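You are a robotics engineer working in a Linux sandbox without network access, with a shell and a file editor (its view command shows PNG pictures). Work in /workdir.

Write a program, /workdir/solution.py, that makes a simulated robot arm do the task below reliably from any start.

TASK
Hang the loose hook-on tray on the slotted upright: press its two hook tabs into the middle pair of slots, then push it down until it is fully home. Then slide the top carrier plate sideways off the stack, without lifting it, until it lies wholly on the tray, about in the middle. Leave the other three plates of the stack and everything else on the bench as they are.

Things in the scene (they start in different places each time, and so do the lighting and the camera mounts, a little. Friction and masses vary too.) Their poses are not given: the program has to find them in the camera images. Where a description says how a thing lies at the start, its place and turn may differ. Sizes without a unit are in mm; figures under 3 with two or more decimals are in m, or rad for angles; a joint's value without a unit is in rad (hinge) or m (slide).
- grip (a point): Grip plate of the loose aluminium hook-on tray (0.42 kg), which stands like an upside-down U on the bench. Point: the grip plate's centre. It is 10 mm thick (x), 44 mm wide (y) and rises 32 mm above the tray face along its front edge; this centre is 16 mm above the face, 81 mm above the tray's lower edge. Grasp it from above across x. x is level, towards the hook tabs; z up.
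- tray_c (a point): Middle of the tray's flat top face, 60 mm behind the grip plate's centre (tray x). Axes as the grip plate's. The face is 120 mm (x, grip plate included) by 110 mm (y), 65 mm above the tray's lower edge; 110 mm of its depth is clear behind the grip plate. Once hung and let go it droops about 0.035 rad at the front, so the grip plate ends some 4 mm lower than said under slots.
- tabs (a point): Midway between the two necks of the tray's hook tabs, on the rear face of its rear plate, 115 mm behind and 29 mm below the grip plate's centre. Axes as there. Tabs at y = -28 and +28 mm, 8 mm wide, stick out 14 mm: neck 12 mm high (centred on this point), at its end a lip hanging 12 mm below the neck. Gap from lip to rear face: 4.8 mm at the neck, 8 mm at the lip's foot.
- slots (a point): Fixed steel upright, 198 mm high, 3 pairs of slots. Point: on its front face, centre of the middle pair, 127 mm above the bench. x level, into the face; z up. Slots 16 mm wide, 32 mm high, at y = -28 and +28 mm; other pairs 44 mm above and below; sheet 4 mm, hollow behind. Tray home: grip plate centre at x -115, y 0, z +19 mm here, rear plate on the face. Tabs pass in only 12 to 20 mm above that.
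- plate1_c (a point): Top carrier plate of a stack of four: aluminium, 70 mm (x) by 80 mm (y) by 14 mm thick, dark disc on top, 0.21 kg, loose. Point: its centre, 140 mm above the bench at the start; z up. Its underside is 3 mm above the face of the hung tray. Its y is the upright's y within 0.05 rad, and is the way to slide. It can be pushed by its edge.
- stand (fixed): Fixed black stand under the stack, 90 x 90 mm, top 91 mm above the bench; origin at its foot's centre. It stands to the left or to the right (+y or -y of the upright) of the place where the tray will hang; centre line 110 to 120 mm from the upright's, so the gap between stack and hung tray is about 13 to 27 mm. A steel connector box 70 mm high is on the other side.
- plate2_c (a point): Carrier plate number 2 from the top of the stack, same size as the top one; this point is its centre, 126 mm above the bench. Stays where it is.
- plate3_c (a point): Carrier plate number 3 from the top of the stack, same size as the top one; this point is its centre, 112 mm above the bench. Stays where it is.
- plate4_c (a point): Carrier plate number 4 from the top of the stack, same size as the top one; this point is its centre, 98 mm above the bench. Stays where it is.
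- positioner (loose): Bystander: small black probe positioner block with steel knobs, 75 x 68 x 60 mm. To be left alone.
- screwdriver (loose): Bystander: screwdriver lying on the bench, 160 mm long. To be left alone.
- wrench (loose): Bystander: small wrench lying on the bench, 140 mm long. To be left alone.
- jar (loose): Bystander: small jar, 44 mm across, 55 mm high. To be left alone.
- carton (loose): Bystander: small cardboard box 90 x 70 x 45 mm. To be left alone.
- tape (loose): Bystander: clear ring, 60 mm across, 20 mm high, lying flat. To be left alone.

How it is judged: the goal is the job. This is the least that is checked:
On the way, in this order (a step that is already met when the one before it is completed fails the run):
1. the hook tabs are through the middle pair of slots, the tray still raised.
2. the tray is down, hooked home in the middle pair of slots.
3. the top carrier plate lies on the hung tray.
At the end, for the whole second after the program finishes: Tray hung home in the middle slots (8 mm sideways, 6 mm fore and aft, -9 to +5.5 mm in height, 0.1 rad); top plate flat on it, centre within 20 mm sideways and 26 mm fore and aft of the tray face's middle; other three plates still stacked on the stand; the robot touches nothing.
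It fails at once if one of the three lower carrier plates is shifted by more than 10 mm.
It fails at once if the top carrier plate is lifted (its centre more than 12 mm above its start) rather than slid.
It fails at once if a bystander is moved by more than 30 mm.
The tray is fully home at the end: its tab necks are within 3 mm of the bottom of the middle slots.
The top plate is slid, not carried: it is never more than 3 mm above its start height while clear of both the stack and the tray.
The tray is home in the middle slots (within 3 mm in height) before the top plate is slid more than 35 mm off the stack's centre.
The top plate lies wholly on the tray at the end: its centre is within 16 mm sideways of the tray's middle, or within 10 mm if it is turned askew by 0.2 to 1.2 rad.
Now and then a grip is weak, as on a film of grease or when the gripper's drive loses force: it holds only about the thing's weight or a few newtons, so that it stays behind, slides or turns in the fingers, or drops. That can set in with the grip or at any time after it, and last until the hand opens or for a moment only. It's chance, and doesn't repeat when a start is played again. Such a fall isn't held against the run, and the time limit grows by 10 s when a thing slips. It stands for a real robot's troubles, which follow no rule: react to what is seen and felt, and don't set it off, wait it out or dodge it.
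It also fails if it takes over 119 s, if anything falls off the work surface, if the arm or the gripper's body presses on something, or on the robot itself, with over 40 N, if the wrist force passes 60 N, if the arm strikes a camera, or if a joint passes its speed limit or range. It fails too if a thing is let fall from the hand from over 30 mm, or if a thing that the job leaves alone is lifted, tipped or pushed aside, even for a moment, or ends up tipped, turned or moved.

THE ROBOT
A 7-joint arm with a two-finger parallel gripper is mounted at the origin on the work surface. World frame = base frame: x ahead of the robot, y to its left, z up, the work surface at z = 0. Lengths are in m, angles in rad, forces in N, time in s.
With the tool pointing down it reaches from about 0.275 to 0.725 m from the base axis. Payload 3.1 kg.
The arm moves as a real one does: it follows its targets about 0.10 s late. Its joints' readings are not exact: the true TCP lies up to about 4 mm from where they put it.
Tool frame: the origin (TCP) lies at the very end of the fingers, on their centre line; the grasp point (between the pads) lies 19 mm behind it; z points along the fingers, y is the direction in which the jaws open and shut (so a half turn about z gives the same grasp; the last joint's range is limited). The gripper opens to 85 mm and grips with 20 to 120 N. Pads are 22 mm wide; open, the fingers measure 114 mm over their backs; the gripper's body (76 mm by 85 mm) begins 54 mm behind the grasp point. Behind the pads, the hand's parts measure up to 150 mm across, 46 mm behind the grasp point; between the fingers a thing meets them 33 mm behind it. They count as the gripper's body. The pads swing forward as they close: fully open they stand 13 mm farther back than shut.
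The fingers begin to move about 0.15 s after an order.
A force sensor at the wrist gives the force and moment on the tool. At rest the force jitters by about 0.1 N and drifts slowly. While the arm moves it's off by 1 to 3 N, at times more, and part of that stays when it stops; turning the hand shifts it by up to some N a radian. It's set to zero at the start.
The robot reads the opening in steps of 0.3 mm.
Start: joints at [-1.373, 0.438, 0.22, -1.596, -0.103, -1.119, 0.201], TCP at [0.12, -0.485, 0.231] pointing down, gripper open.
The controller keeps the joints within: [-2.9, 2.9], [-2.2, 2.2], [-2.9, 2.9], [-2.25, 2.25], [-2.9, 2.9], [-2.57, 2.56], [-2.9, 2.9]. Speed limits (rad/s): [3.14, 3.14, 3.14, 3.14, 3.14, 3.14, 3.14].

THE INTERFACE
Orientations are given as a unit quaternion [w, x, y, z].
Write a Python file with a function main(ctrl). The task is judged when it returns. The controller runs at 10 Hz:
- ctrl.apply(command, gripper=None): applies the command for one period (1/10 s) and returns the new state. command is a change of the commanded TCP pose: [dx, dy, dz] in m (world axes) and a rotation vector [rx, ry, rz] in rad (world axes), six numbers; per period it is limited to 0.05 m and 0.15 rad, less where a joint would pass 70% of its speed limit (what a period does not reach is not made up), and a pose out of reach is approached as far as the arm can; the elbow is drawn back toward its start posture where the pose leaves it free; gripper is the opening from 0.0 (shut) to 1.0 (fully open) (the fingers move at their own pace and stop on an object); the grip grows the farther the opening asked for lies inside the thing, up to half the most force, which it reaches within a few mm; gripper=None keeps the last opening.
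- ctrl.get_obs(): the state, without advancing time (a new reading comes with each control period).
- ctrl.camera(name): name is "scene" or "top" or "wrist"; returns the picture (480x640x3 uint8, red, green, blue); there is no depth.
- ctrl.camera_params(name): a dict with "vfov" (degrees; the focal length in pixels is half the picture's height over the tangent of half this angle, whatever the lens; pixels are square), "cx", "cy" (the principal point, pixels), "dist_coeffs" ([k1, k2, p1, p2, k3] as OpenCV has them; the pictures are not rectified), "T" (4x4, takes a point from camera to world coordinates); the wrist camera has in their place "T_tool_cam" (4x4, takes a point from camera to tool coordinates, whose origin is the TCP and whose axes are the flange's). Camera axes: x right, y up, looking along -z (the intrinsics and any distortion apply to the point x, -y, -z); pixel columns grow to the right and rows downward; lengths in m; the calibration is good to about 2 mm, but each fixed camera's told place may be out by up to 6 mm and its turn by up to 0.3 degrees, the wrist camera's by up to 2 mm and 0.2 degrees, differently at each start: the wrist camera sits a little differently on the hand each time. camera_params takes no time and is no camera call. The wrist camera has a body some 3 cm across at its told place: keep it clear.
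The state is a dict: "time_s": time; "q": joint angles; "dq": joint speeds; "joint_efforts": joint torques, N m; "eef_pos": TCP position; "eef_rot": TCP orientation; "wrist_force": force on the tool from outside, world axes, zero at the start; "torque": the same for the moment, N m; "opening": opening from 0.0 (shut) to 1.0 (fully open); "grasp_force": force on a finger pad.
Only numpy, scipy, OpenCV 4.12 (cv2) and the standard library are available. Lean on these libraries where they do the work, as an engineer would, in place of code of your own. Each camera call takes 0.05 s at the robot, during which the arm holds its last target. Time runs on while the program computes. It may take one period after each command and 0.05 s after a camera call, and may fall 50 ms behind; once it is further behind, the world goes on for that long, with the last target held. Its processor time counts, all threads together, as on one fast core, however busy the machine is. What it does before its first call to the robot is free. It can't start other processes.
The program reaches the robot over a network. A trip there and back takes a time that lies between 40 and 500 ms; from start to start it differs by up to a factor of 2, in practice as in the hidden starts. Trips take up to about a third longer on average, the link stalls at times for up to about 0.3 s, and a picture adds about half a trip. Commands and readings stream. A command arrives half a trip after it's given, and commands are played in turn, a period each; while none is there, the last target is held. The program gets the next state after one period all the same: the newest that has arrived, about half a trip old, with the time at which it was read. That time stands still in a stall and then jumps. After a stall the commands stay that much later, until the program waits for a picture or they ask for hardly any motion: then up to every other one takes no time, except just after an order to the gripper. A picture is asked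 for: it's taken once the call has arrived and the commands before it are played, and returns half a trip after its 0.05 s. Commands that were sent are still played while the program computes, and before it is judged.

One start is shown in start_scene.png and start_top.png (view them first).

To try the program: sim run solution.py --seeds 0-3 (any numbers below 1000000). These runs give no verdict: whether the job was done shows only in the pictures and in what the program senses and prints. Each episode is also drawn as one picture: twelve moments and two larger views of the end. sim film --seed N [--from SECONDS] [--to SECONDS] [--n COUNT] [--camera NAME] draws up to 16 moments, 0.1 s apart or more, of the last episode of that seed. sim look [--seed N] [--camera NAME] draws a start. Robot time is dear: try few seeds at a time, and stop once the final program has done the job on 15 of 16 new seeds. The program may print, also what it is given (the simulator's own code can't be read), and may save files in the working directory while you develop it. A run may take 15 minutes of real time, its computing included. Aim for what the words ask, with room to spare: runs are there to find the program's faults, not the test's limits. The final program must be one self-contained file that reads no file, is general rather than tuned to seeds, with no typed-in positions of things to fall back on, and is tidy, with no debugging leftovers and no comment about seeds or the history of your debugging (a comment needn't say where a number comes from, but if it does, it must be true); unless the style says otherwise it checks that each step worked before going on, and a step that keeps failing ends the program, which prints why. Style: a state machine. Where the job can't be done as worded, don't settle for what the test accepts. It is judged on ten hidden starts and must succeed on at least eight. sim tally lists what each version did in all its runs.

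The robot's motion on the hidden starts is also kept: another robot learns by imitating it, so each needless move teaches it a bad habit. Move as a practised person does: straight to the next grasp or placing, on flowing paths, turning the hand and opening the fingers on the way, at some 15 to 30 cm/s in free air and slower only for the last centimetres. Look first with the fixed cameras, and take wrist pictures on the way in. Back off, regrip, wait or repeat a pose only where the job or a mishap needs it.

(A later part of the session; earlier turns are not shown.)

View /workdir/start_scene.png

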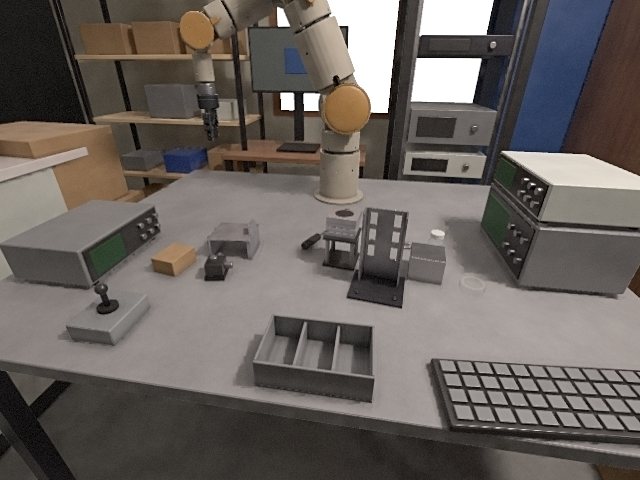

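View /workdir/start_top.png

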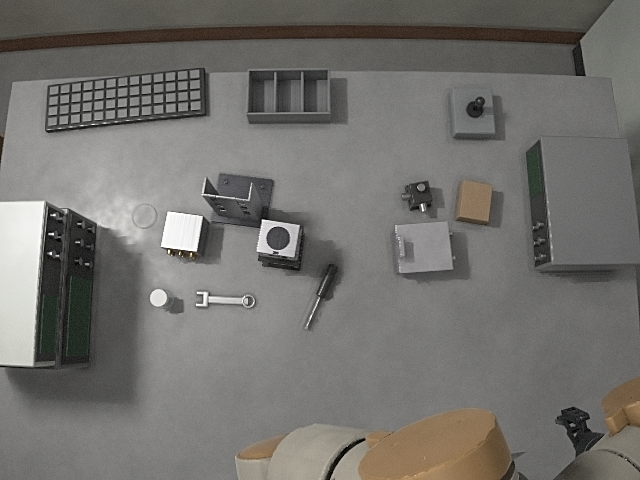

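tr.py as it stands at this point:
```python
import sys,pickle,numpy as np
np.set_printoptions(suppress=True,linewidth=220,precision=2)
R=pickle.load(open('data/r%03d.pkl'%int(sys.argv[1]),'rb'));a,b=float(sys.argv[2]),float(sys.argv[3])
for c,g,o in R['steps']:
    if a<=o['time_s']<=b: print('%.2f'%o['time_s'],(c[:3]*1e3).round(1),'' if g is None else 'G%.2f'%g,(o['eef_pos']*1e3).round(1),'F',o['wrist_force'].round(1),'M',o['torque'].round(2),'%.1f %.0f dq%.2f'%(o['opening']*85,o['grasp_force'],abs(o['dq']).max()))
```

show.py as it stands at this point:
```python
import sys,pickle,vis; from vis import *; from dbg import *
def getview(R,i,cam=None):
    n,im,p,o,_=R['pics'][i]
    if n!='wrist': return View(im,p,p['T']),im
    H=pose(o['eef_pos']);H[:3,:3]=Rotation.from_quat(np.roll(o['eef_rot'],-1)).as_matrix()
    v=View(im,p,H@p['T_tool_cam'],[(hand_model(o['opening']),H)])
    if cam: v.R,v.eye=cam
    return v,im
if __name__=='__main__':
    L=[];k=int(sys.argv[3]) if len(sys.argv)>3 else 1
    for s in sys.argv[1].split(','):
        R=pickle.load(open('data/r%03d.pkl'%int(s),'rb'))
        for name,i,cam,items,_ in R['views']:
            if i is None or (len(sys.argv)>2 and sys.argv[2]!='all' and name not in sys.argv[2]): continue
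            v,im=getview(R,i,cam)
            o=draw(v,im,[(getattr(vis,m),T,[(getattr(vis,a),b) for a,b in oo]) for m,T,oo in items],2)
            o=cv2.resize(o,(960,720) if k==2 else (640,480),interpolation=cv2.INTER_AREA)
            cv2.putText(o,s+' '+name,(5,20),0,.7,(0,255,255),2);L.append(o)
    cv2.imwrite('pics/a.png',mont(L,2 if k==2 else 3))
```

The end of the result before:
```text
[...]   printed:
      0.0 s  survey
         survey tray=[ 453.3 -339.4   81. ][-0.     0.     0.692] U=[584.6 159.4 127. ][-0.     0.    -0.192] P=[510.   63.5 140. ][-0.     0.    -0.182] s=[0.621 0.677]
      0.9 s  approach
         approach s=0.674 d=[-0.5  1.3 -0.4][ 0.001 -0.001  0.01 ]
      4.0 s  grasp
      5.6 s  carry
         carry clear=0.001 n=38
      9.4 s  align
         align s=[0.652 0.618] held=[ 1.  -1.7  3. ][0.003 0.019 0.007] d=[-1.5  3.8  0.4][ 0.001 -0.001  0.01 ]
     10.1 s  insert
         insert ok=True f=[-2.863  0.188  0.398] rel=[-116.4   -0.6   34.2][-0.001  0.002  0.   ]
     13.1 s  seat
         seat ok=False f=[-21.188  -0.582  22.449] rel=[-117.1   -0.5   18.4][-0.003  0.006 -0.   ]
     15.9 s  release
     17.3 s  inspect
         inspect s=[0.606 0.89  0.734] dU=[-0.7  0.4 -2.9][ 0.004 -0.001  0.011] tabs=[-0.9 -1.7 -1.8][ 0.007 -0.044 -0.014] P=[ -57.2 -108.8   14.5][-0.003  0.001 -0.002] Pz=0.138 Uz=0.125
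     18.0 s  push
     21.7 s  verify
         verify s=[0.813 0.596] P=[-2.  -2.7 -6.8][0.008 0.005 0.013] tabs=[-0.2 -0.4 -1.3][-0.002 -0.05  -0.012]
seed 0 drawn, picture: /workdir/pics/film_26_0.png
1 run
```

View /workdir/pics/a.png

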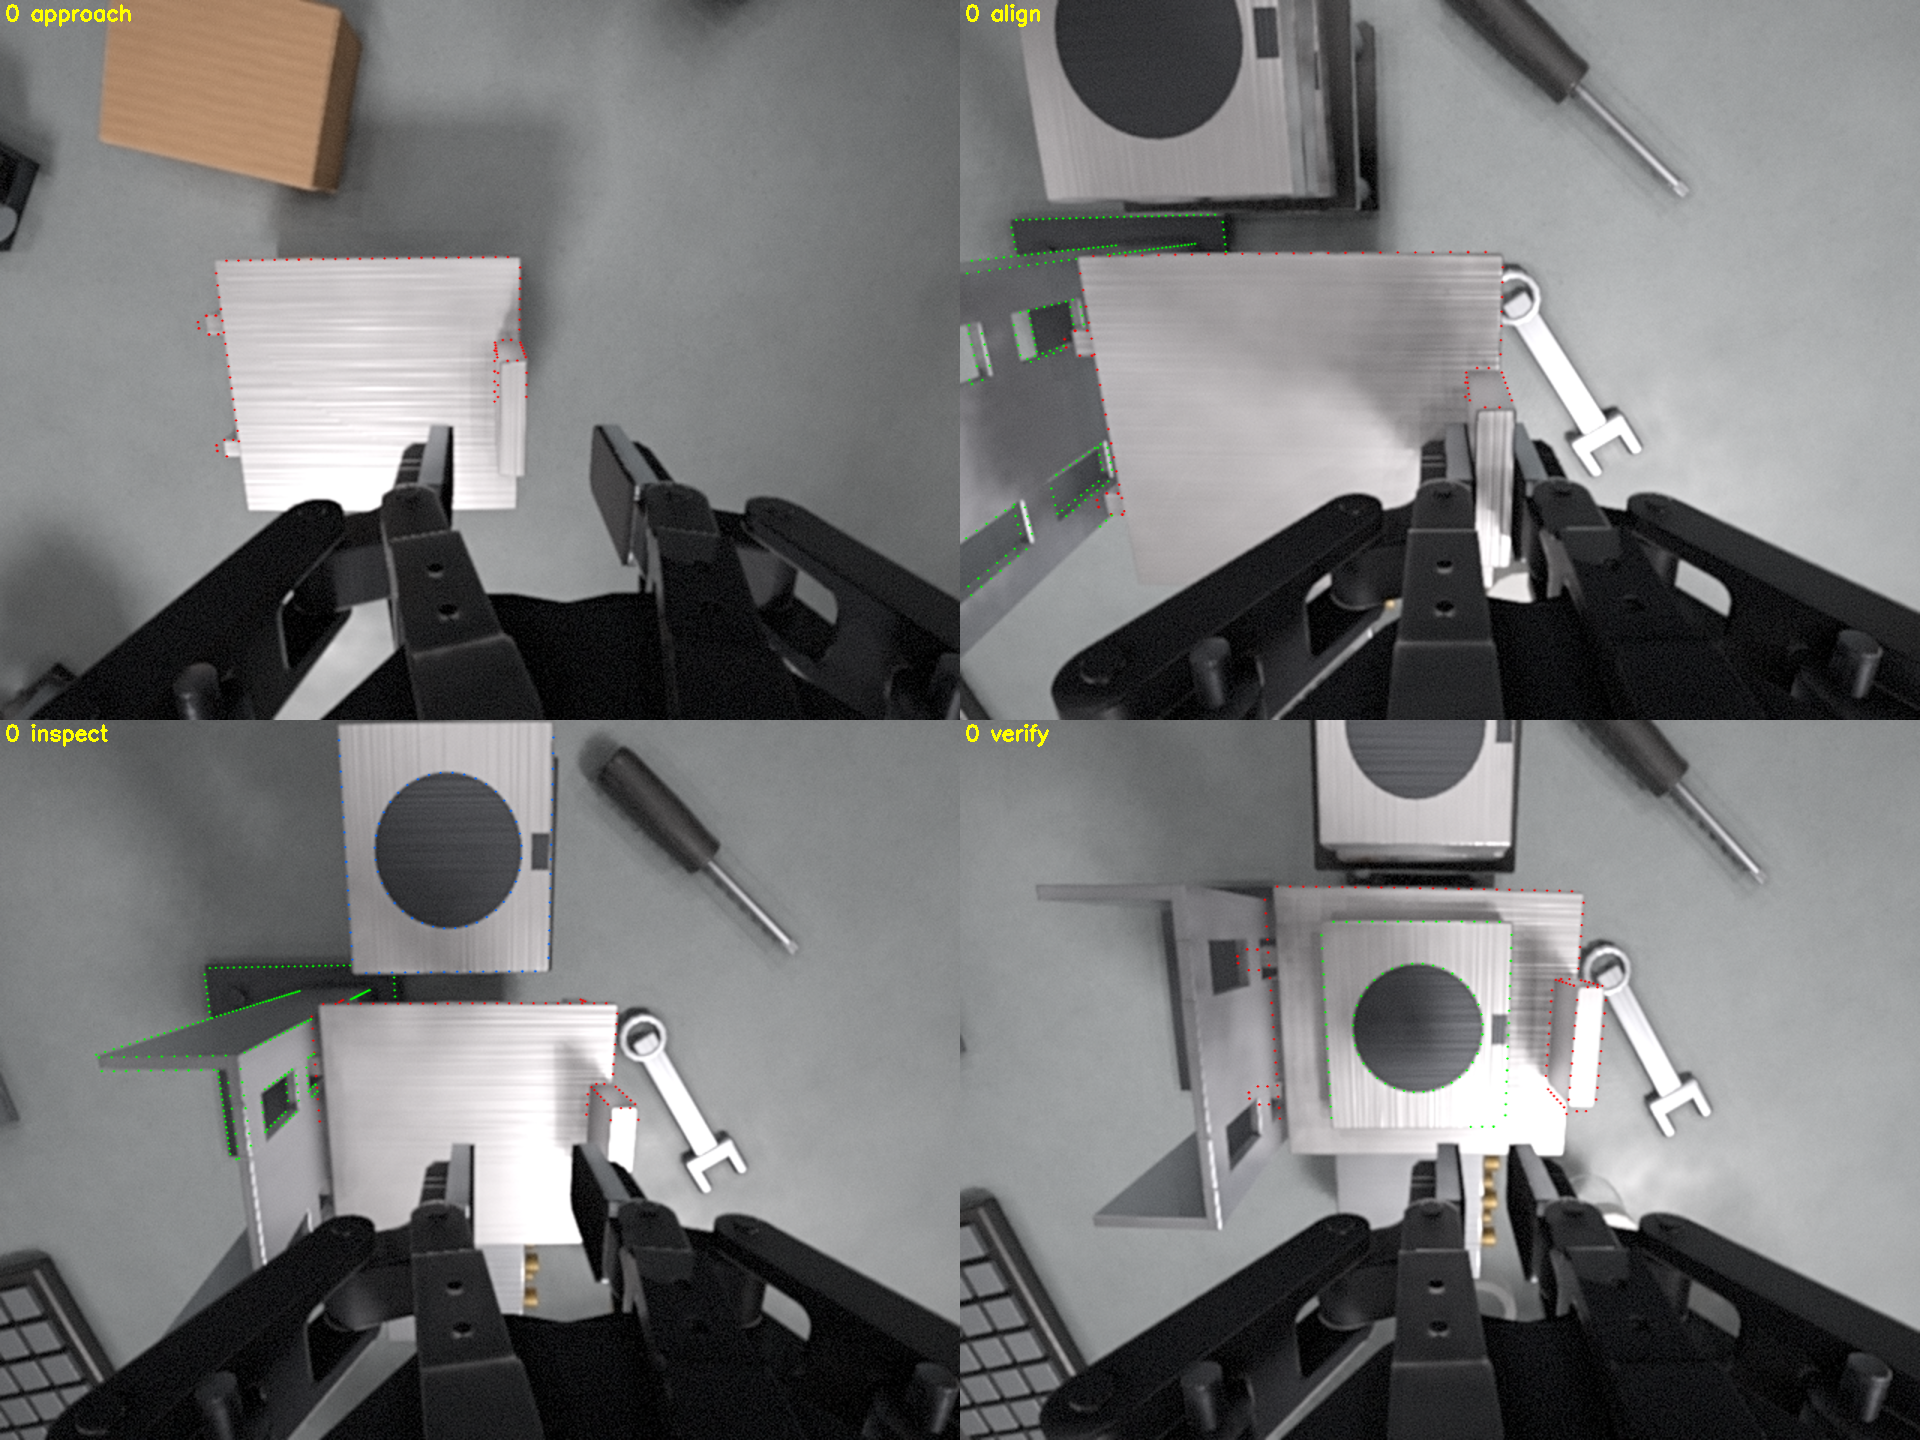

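```bash
cd /workdir; python3 tr.py 0 4.5 16.5; cat > z.py <<'E'
from show import *
R=pickle.load(open('data/r000.pkl','rb'));L=[]
for name,i,cam,items,_ in R['views']:
    if i is None: continue
    v,im=getview(R,i,cam);m,T,oo=items[0]
    o=draw(v,im,[(TRAY,T,[(getattr(vis,a),b) for a,b in oo])],5)
    c=v.project(at(T,115,0,-16)[:3,3]);L.append(cv2.getRectSubPix(o,(450,1200),tuple(c*5)))
cv2.imwrite('pics/a.png',np.hstack(L))
E
python3 z.py
```

View /workdir/pics/a.png

View /workdir/pics/film_26_0.png

```text
4.53 [ -0.1   0.3 -10.4]  [ 452.5 -342.   124.5] F [-0.5  0.5 -0.2] M [ 0.01  0.04 -0.01] 40.0 0 dq0.05
4.64 [ 0.   0.  -7.6]  [ 454.6 -342.7  119.3] F [ 0.4 -0.4  0.6] M [-0.02 -0.    0.01] 40.0 0 dq0.23
4.74 [ 0.   0.  -4.3]  [ 454.6 -340.6  108.1] F [-0.3 -0.6  0.5] M [-0.    0.01  0.  ] 40.0 0 dq0.25
4.83 [ 0.   0.  -1.3]  [ 452.9 -337.9   96.3] F [-0.5  0.3 -0.8] M [0.03 0.03 0.02] 40.0 0 dq0.26
4.92 [0. 0. 0.] G0.00 [ 452.  -337.5   84.5] F [-0.4  0.1 -0.1] M [ 0.01  0.03 -0.  ] 40.0 0 dq0.22
5.03 [0. 0. 0.]  [ 452.1 -337.7   75.4] F [-0.2 -0.2 -0.5] M [ 0.01  0.   -0.01] 40.0 0 dq0.15
5.13 [0. 0. 0.]  [ 452.1 -337.9   70.5] F [-1.  -0.2 -0.8] M [0.   0.03 0.01] 40.0 0 dq0.08
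5.23 [0. 0. 0.]  [ 452.1 -338.2   68.6] F [-0.4 -0.2  0.1] M [0.01 0.01 0.01] 40.0 0 dq0.03
5.34 [0. 0. 0.]  [ 451.7 -338.6   68.6] F [-0.5  0.   0.1] M [ 0.    0.02 -0.  ] 38.7 0 dq0.03
5.42 [0. 0. 0.]  [ 451.3 -338.9   68.6] F [-0.6 -0.1 -0.1] M [0.01 0.02 0.  ] 26.8 0 dq0.02
5.53 [0. 0. 0.]  [ 451.  -338.    68.1] F [ 3.4  2.5 -1. ] M [ 0.28 -0.35  0.  ] 10.7 0 dq0.03
5.63 [0. 0. 0.]  [ 451.2 -338.1   68.3] F [ 0.3 -0.7 -0.7] M [ 0.1  -0.22  0.06] 8.9 59 dq0.03
5.73 [0.  0.  3.3]  [ 451.3 -338.1   68.3] F [-1.4  0.5  3.1] M [0.28 0.08 0.03] 8.9 59 dq0.02
5.83 [ 0.  0. 10.]  [ 451.6 -338.2   68.3] F [-1.5  0.4  1.8] M [0.24 0.1  0.03] 8.9 59 dq0.02
5.94 [ 0.   0.  16.7]  [ 451.8 -338.3   68.3] F [-1.3  0.2  0.9] M [0.18 0.11 0.02] 8.9 59 dq0.02
6.01 [ 0.  0. 20.]  [ 451.9 -338.3   68.3] F [-1.4  0.2  0.5] M [0.16 0.11 0.03] 8.9 59 dq0.02
6.13 [-1.   2.2 18.1]  [ 452.7 -337.9   68.5] F [-0.1 -0.5 -4.4] M [-0.11  0.04 -0.  ] 8.9 58 dq0.05
6.23 [-3.8  8.2 12.8]  [ 449.5 -336.3   73.3] F [-2.3  0.5 -7.1] M [-0.02  0.36  0.02] 8.9 58 dq0.28
6.32 [-7.3 15.7  6.1]  [ 449.5 -337.3   86.8] F [-2.3 -0.9 -5.2] M [-0.14  0.31  0.01] 8.9 58 dq0.35
6.42 [-9.8 21.1  1.4]  [ 452.8 -336.4  108.8] F [-0.9  0.5 -5.7] M [-0.02  0.12  0.02] 8.9 58 dq0.43
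6.53 [-10.5  22.7   0. ]  [ 452.9 -335.4  129.9] F [-1.2 -1.2 -3.9] M [-0.15  0.17 -0.  ] 8.9 58 dq0.31
6.62 [-10.5  22.7   0. ]  [ 451.6 -332.9  143.3] F [-1.5 -0.1 -4.6] M [-0.13  0.31  0.  ] 8.9 58 dq0.31
6.72 [-10.5  22.7   0. ]  [ 446.3 -321.5  154.8] F [ 0.8 -1.2 -2.8] M [-0.19  0.11 -0.02] 8.9 59 dq0.46
6.83 [-10.5  22.7   0. ]  [ 435.2 -299.9  157.6] F [ 0.1 -1.1 -4. ] M [-0.17  0.17 -0.  ] 8.9 58 dq0.65
6.94 [-10.5  22.7   0. ]  [ 423.9 -274.9  158.1] F [-0.5  0.2 -4.4] M [-0.08  0.19 -0.  ] 8.9 58 dq0.66
7.04 [-10.5  22.7   0. ]  [ 413.6 -251.9  158.3] F [-0.4 -0.3 -4.2] M [-0.07  0.18  0.  ] 8.9 58 dq0.62
7.12 [-10.5  22.7   0. ]  [ 405.  -233.   158.5] F [-0.8  0.3 -3.8] M [-0.06  0.17 -0.  ] 8.9 58 dq0.60
7.24 [-10.5  22.7   0. ]  [ 393.  -206.5  158.7] F [-0.   0.5 -5.6] M [-0.06  0.17 -0.01] 8.9 58 dq0.62
7.33 [-10.5  22.7   0. ]  [ 383.6 -185.6  158.8] F [ 0.2 -0.3 -5. ] M [-0.06  0.19  0.01] 8.9 58 dq0.66
7.43 [-9. 23.  0.]  [ 373.3 -162.9  158.9] F [-0.4  0.7 -4.7] M [-0.04  0.18 -0.01] 8.9 58 dq0.71
7.53 [-5.3 23.6  0. ]  [ 362.9 -140.1  159. ] F [-0.   0.7 -5. ] M [-0.03  0.19  0.01] 8.9 58 dq0.76
7.64 [-1.1 24.3  0. ]  [ 351.7 -115.4  159.2] F [-0.4 -0.3 -5.1] M [-0.04  0.2   0.  ] 8.9 58 dq0.83
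7.73 [ 1.6 24.8  0. ]  [342.3 -94.5 159.2] F [-0.6  1.  -4.5] M [-0.02  0.19  0.02] 8.9 58 dq0.89
7.82 [ 2.1 24.9  0. ]  [334.2 -75.3 159.3] F [-0.1  0.9 -5.2] M [-0.03  0.22  0.  ] 8.9 58 dq0.95
7.94 [ 2.1 24.9  0. ]  [325.7 -46.1 159.4] F [-1.2  0.4 -4. ] M [-0.02  0.28  0.  ] 8.9 58 dq1.08
8.04 [ 2.1 24.9  0. ]  [323.7 -21.7 159.5] F [-0.9  0.2 -5.3] M [-0.01  0.25  0.01] 8.9 58 dq1.16
8.13 [ 2.1 24.9  0. ]  [324.6   1.1 159.5] F [ 0.7  0.3 -5.2] M [0.1  0.06 0.02] 8.9 58 dq1.19
8.23 [ 2.1 24.9  0. ]  [323.8  24.7 159.6] F [-1.4 -0.6 -4.5] M [-0.1   0.39 -0.02] 8.9 58 dq1.19
8.32 [ 2.1 24.9  0. ]  [327.5  48.8 160.4] F [ 0.5 -1.5 -4. ] M [ 0.02  0.15 -0.02] 8.9 58 dq1.17
8.43 [ 2.7 23.6 -0. ]  [330.1  76.1 160.6] F [-0.8 -1.  -4.7] M [-0.02  0.21  0.01] 8.9 58 dq1.13
8.53 [ 5.4 17.6 -0.2]  [331.9 101.  160.5] F [ 0.1  0.6 -5.4] M [0.01 0.2  0.01] 8.9 58 dq1.10
8.63 [ 9.6  8.4 -0.4]  [333.9 126.  160.6] F [ 0.5 -1.5 -5.8] M [ 0.01  0.19 -0.01] 8.9 58 dq1.06
8.72 [13.2  0.4 -0.6]  [335.8 148.9 160.6] F [ 1.2 -0.  -4.1] M [ 0.02  0.19 -0.01] 8.9 58 dq1.01
8.83 [14.7 -2.9 -0.7]  [338.2 175.2 160.6] F [-0.3  0.3 -5.6] M [ 0.06  0.23 -0.  ] 8.9 58 dq0.83
8.93 [14.7 -2.9 -0.7]  [342.5 195.4 160.5] F [-1.7  0.7 -4.5] M [ 0.13  0.27 -0.01] 8.9 58 dq0.52
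9.03 [14.7 -2.9 -0.7]  [350.4 207.4 160.1] F [-0.2  0.3 -3.5] M [ 0.16  0.25 -0.  ] 8.9 58 dq0.36
9.14 [14.  -2.7 -0.7]  [362.  212.7 159.4] F [-0.2  1.8 -4.2] M [0.26 0.28 0.03] 8.9 58 dq0.34
9.24 [10.9 -2.1 -0.5]  [376.2 210.3 158.6] F [-0.   0.3 -5.2] M [0.09 0.21 0.01] 8.9 58 dq0.34
9.34 [ 6.  -1.2 -0.3]  [391.1 206.8 157.9] F [ 0.5  0.1 -5. ] M [0.04 0.2  0.01] 8.9 58 dq0.35
9.42 [ 1.8 -0.3 -0.1]  [402.2 204.6 157.3] F [ 0.1 -0.2 -4.4] M [ 0.04  0.21 -0.01] 8.9 58 dq0.35
9.53 [0. 0. 0.]  [418.9 201.3 156.5] F [ 0.7 -0.1 -5.1] M [0.06 0.17 0.  ] 8.9 58 dq0.34
10.28 [ 0.7 -0.3 -0.3]  [442.1 193.3 152. ] F [ 0.4  0.1 -4.7] M [ 0.08  0.16 -0.01] 8.9 58 dq0.01
10.36 [ 2.1 -0.8 -1. ]  [442.2 193.3 152. ] F [ 0.2 -0.3 -4.6] M [ 0.07  0.19 -0.01] 8.9 58 dq0.00
10.48 [ 3.2 -1.2 -1.5]  [442.2 193.2 152. ] F [ 0.3  0.  -4.7] M [ 0.07  0.18 -0.01] 8.9 58 dq0.00
10.58 [ 2.9 -1.  -1.3]  [442.2 193.1 151.9] F [ 0.1 -0.  -4.6] M [ 0.08  0.2  -0.  ] 8.9 58 dq0.01
10.69 [ 1.4 -0.5 -0.7]  [442.6 192.5 151.5] F [ 0.3  0.1 -4.2] M [0.08 0.19 0.01] 8.9 58 dq0.03
10.79 [ 0.4 -0.1 -0.2]  [443.4 191.2 150.3] F [-1.5 -1.  -4.7] M [ 0.    0.34 -0.01] 8.9 58 dq0.07
10.88 [0. 0. 0.]  [447.1 191.6 148.9] F [ 0.3  0.1 -4.4] M [0.11 0.16 0.  ] 8.9 58 dq0.08
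10.97 [0. 0. 0.]  [449.5 191.4 147.6] F [ 0.4  0.2 -5. ] M [0.1  0.17 0.  ] 8.9 58 dq0.06
11.08 [ 0.8 -0.1  0. ]  [451.5 190.2 146.7] F [ 0.2 -0.4 -5.3] M [ 0.08  0.19 -0.01] 8.9 58 dq0.03
11.18 [ 2.2 -0.4  0. ]  [452.4 189.5 146.7] F [-0.  -0.1 -5.1] M [ 0.06  0.22 -0.01] 8.9 58 dq0.01
11.28 [ 1.  -0.2  0. ]  [452.7 189.5 146.7] F [-0.4  0.  -5. ] M [ 0.09  0.23 -0.  ] 8.9 58 dq0.01
11.39 [ 0.3 -0.1  0. ]  [453.  189.2 146.8] F [-0.2  0.  -4.7] M [0.11 0.24 0.01] 8.9 58 dq0.01
11.48 [ 0.3 -0.1  0. ]  [453.6 188.6 146.9] F [-0.8 -0.1 -5.5] M [ 0.05  0.34 -0.01] 8.9 58 dq0.03
11.58 [ 0.7 -0.1  0. ]  [456.8 187.9 147.3] F [ 0.3  0.1 -5. ] M [0.09 0.19 0.  ] 8.9 58 dq0.05
11.68 [ 3.3 -0.6  0. ]  [458.6 187.8 147.2] F [ 0.3 -0.8 -4.6] M [0.04 0.17 0.01] 8.9 58 dq0.03
11.79 [ 1.8 -0.3  0. ]  [457.9 188.2 146.8] F [ 0.1 -0.1 -5.3] M [ 0.07  0.26 -0.01] 8.9 58 dq0.02
11.88 [0. 0. 0.]  [457.8 188.3 146.9] F [-0.  -0.2 -5. ] M [ 0.07  0.24 -0.01] 8.9 58 dq0.01
11.97 [0. 0. 0.]  [458.2 188.3 146.9] F [ 0.1  0.1 -5. ] M [ 0.08  0.23 -0.  ] 8.9 58 dq0.02
12.07 [0. 0. 0.]  [460.4 188.  146.9] F [ 0.1  0.4 -4.9] M [ 0.1   0.23 -0.  ] 8.9 58 dq0.08
12.18 [ 1.7 -0.3  0. ]  [463.3 187.4 146.8] F [ 0.5  0.1 -4.8] M [0.07 0.18 0.01] 8.9 58 dq0.04
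12.28 [ 2.9 -0.5  0. ]  [463.5 187.1 146.7] F [-0.3 -0.2 -5. ] M [ 0.04  0.27 -0.01] 8.9 58 dq0.01
12.38 [ 0.2 -0.   0. ]  [463.5 187.4 146.7] F [-0.1  0.3 -5. ] M [0.09 0.22 0.01] 8.9 58 dq0.01
12.48 [0. 0. 0.]  [463.5 187.6 146.7] F [ 0.1  0.1 -4.6] M [0.09 0.22 0.01] 8.9 58 dq0.01
12.58 [0. 0. 0.]  [463.7 187.  146.8] F [-0.7 -0.1 -5. ] M [ 0.04  0.34 -0.  ] 8.9 58 dq0.04
12.69 [ 0.3 -0.1  0. ]  [467.2 186.6 147.1] F [ 0.4  0.1 -3.9] M [0.08 0.25 0.01] 8.9 59 dq0.07
12.78 [ 0.9 -0.2  0. ]  [467.5 186.4 146.6] F [-1.7  0.6 -4.5] M [0.18 0.73 0.06] 8.9 59 dq0.01
12.88 [0. 0. 0.]  [467.5 186.4 146.6] F [-1.9  0.4 -4.7] M [0.18 0.79 0.04] 8.9 58 dq0.01
12.99 [0. 0. 0.]  [467.6 186.4 146.6] F [-2.3  0.1 -4.2] M [0.13 0.91 0.05] 8.9 59 dq0.00
13.08 [0. 0. 0.]  [467.6 186.4 146.5] F [-2.8  0.6 -4.2] M [0.22 1.02 0.04] 8.9 58 dq0.01
13.19 [-0.1  0.  -4. ]  [467.8 186.3 146.6] F [-4.8  1.2 -4. ] M [0.37 1.57 0.06] 8.9 59 dq0.02
13.29 [-0.   0.  -0.7]  [467.9 186.3 146.8] F [-6.1  1.2 -3.8] M [0.4  1.84 0.04] 8.9 59 dq0.01
13.38 [0. 0. 0.]  [468.  186.3 146.8] F [-6.1  1.  -4. ] M [0.36 1.87 0.04] 8.9 59 dq0.00
13.48 [0. 0. 0.]  [468.  186.3 146.7] F [-6.7  1.3 -3.7] M [0.39 1.95 0.03] 8.9 59 dq0.00
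13.59 [0. 0. 0.]  [468.  186.1 144.9] F [-5.3  1.  -4.2] M [0.38 1.67 0.  ] 8.9 59 dq0.06
13.68 [-0.1  0.  -1.7]  [468.1 186.3 143.3] F [-6.3  0.9 -4.2] M [0.29 2.   0.  ] 8.9 59 dq0.01
13.78 [-0.1  0.  -1.7]  [468.2 186.4 143.1] F [-7.1  1.3 -3.8] M [0.41 2.15 0.01] 8.9 59 dq0.00
13.89 [-0.   0.  -0.2]  [468.2 186.4 143.1] F [-7.2  1.3 -3.9] M [0.42 2.2  0.02] 8.9 59 dq0.00
13.97 [0. 0. 0.]  [468.2 186.4 143.1] F [-7.7  1.3 -3.4] M [0.46 2.24 0.02] 8.9 59 dq0.00
14.07 [0. 0. 0.]  [468.3 186.4 142.6] F [-8.2  1.6 -3. ] M [0.46 2.39 0.03] 8.9 59 dq0.04
14.18 [-0.   0.  -0.5]  [468.2 186.4 140.7] F [-7.5  1.6 -3.5] M [0.47 2.19 0.01] 8.9 59 dq0.04
14.28 [-0.1  0.  -1.9]  [468.2 186.4 139.7] F [-7.2  1.5 -3.7] M [0.48 2.1  0.03] 8.9 59 dq0.00
14.39 [-0.  0. -1.]  [468.2 186.4 139.7] F [-7.4  1.6 -3.5] M [0.48 2.15 0.02] 8.9 59 dq0.00
14.47 [-0.  0. -0.]  [468.2 186.4 139.7] F [-7.3  1.5 -3.5] M [0.53 2.17 0.04] 8.9 59 dq0.00
14.58 [-0.  0. -0.]  [468.2 186.4 139.5] F [-7.8  1.8 -3.6] M [0.5  2.33 0.03] 8.9 59 dq0.02
14.68 [-0.   0.  -0.1]  [468.2 186.4 138.1] F [-7.6  1.7 -3.7] M [0.49 2.24 0.02] 8.9 59 dq0.05
14.78 [-0.1  0.  -1.4]  [468.2 186.4 136.6] F [-7.   1.4 -3.6] M [0.44 2.07 0.01] 8.9 59 dq0.02
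14.88 [-0.1  0.  -1.5]  [468.2 186.4 136.3] F [-6.9  1.2 -4.2] M [0.45 2.08 0.03] 8.9 59 dq0.00
14.99 [-0.   0.  -0.4]  [468.2 186.4 136.3] F [-6.7  1.4 -3.8] M [0.46 2.12 0.02] 8.9 59 dq0.00
15.06 [0. 0. 0.]  [468.2 186.4 136.2] F [-7.2  1.8 -3.6] M [0.48 2.16 0.03] 8.9 59 dq0.00
15.18 [-0.  0. -0.]  [468.2 186.4 135.6] F [-7.7  1.5 -3.1] M [0.43 2.25 0.03] 8.9 59 dq0.04
15.28 [-0.   0.  -0.7]  [468.2 186.4 134. ] F [-7.   1.2 -3.7] M [0.44 2.13 0.03] 8.9 59 dq0.04
15.38 [-0.1  0.  -1.6]  [468.1 186.4 133. ] F [-7.4  1.4 -2.8] M [0.49 2.13 0.03] 8.9 59 dq0.01
15.48 [-0.  0. -1.]  [468.1 186.4 132.9] F [-8.2  1.6 -2.2] M [0.49 2.2  0.03] 8.9 59 dq0.00
15.58 [-0.   0.  -0.1]  [468.1 186.4 132.9] F [-8.1  1.4 -2. ] M [0.47 2.22 0.04] 8.9 59 dq0.00
15.69 [-0.  0. -0.]  [468.  186.5 132.7] F [-9.9  1.2  0.2] M [0.46 2.5  0.03] 8.9 59 dq0.01
15.78 [-0.   0.  -0.2]  [467.4 186.5 131.6] F [-15.1   2.2   9.1] M [0.62 2.97 0.04] 8.9 61 dq0.02
15.89 [-0.   0.  -1.1]  [466.9 186.6 130.8] F [-21.    3.1  17.9] M [0.87 3.5  0.03] 8.9 62 dq0.01
15.97 [0. 0. 0.] G0.33 [466.8 186.6 130.6] F [-22.1   3.7  18.9] M [0.92 3.61 0.04] 8.9 62 dq0.00
16.08 [0. 0. 0.]  [466.8 186.6 130.6] F [-22.2   3.1  19.1] M [0.91 3.63 0.04] 8.9 62 dq0.00
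16.18 [0. 0. 0.]  [466.8 186.6 130.6] F [-22.7   3.3  20.2] M [0.89 3.7  0.04] 8.9 62 dq0.00
16.26 [0. 0. 0.]  [466.6 186.6 130.2] F [-24.9   3.3  23.5] M [0.91 3.98 0.04] 8.9 63 dq0.01
16.38 [0. 0. 0.]  [466.4 186.6 129.6] F [-23.6   3.1  20.5] M [0.75 4.05 0.08] 9.7 38 dq0.02
16.48 [0. 0. 0.]  [471.4 186.1 129.4] F [ 1.3 -1.1  0.1] M [-0.05 -0.05  0.  ] 23.4 0 dq0.05
```

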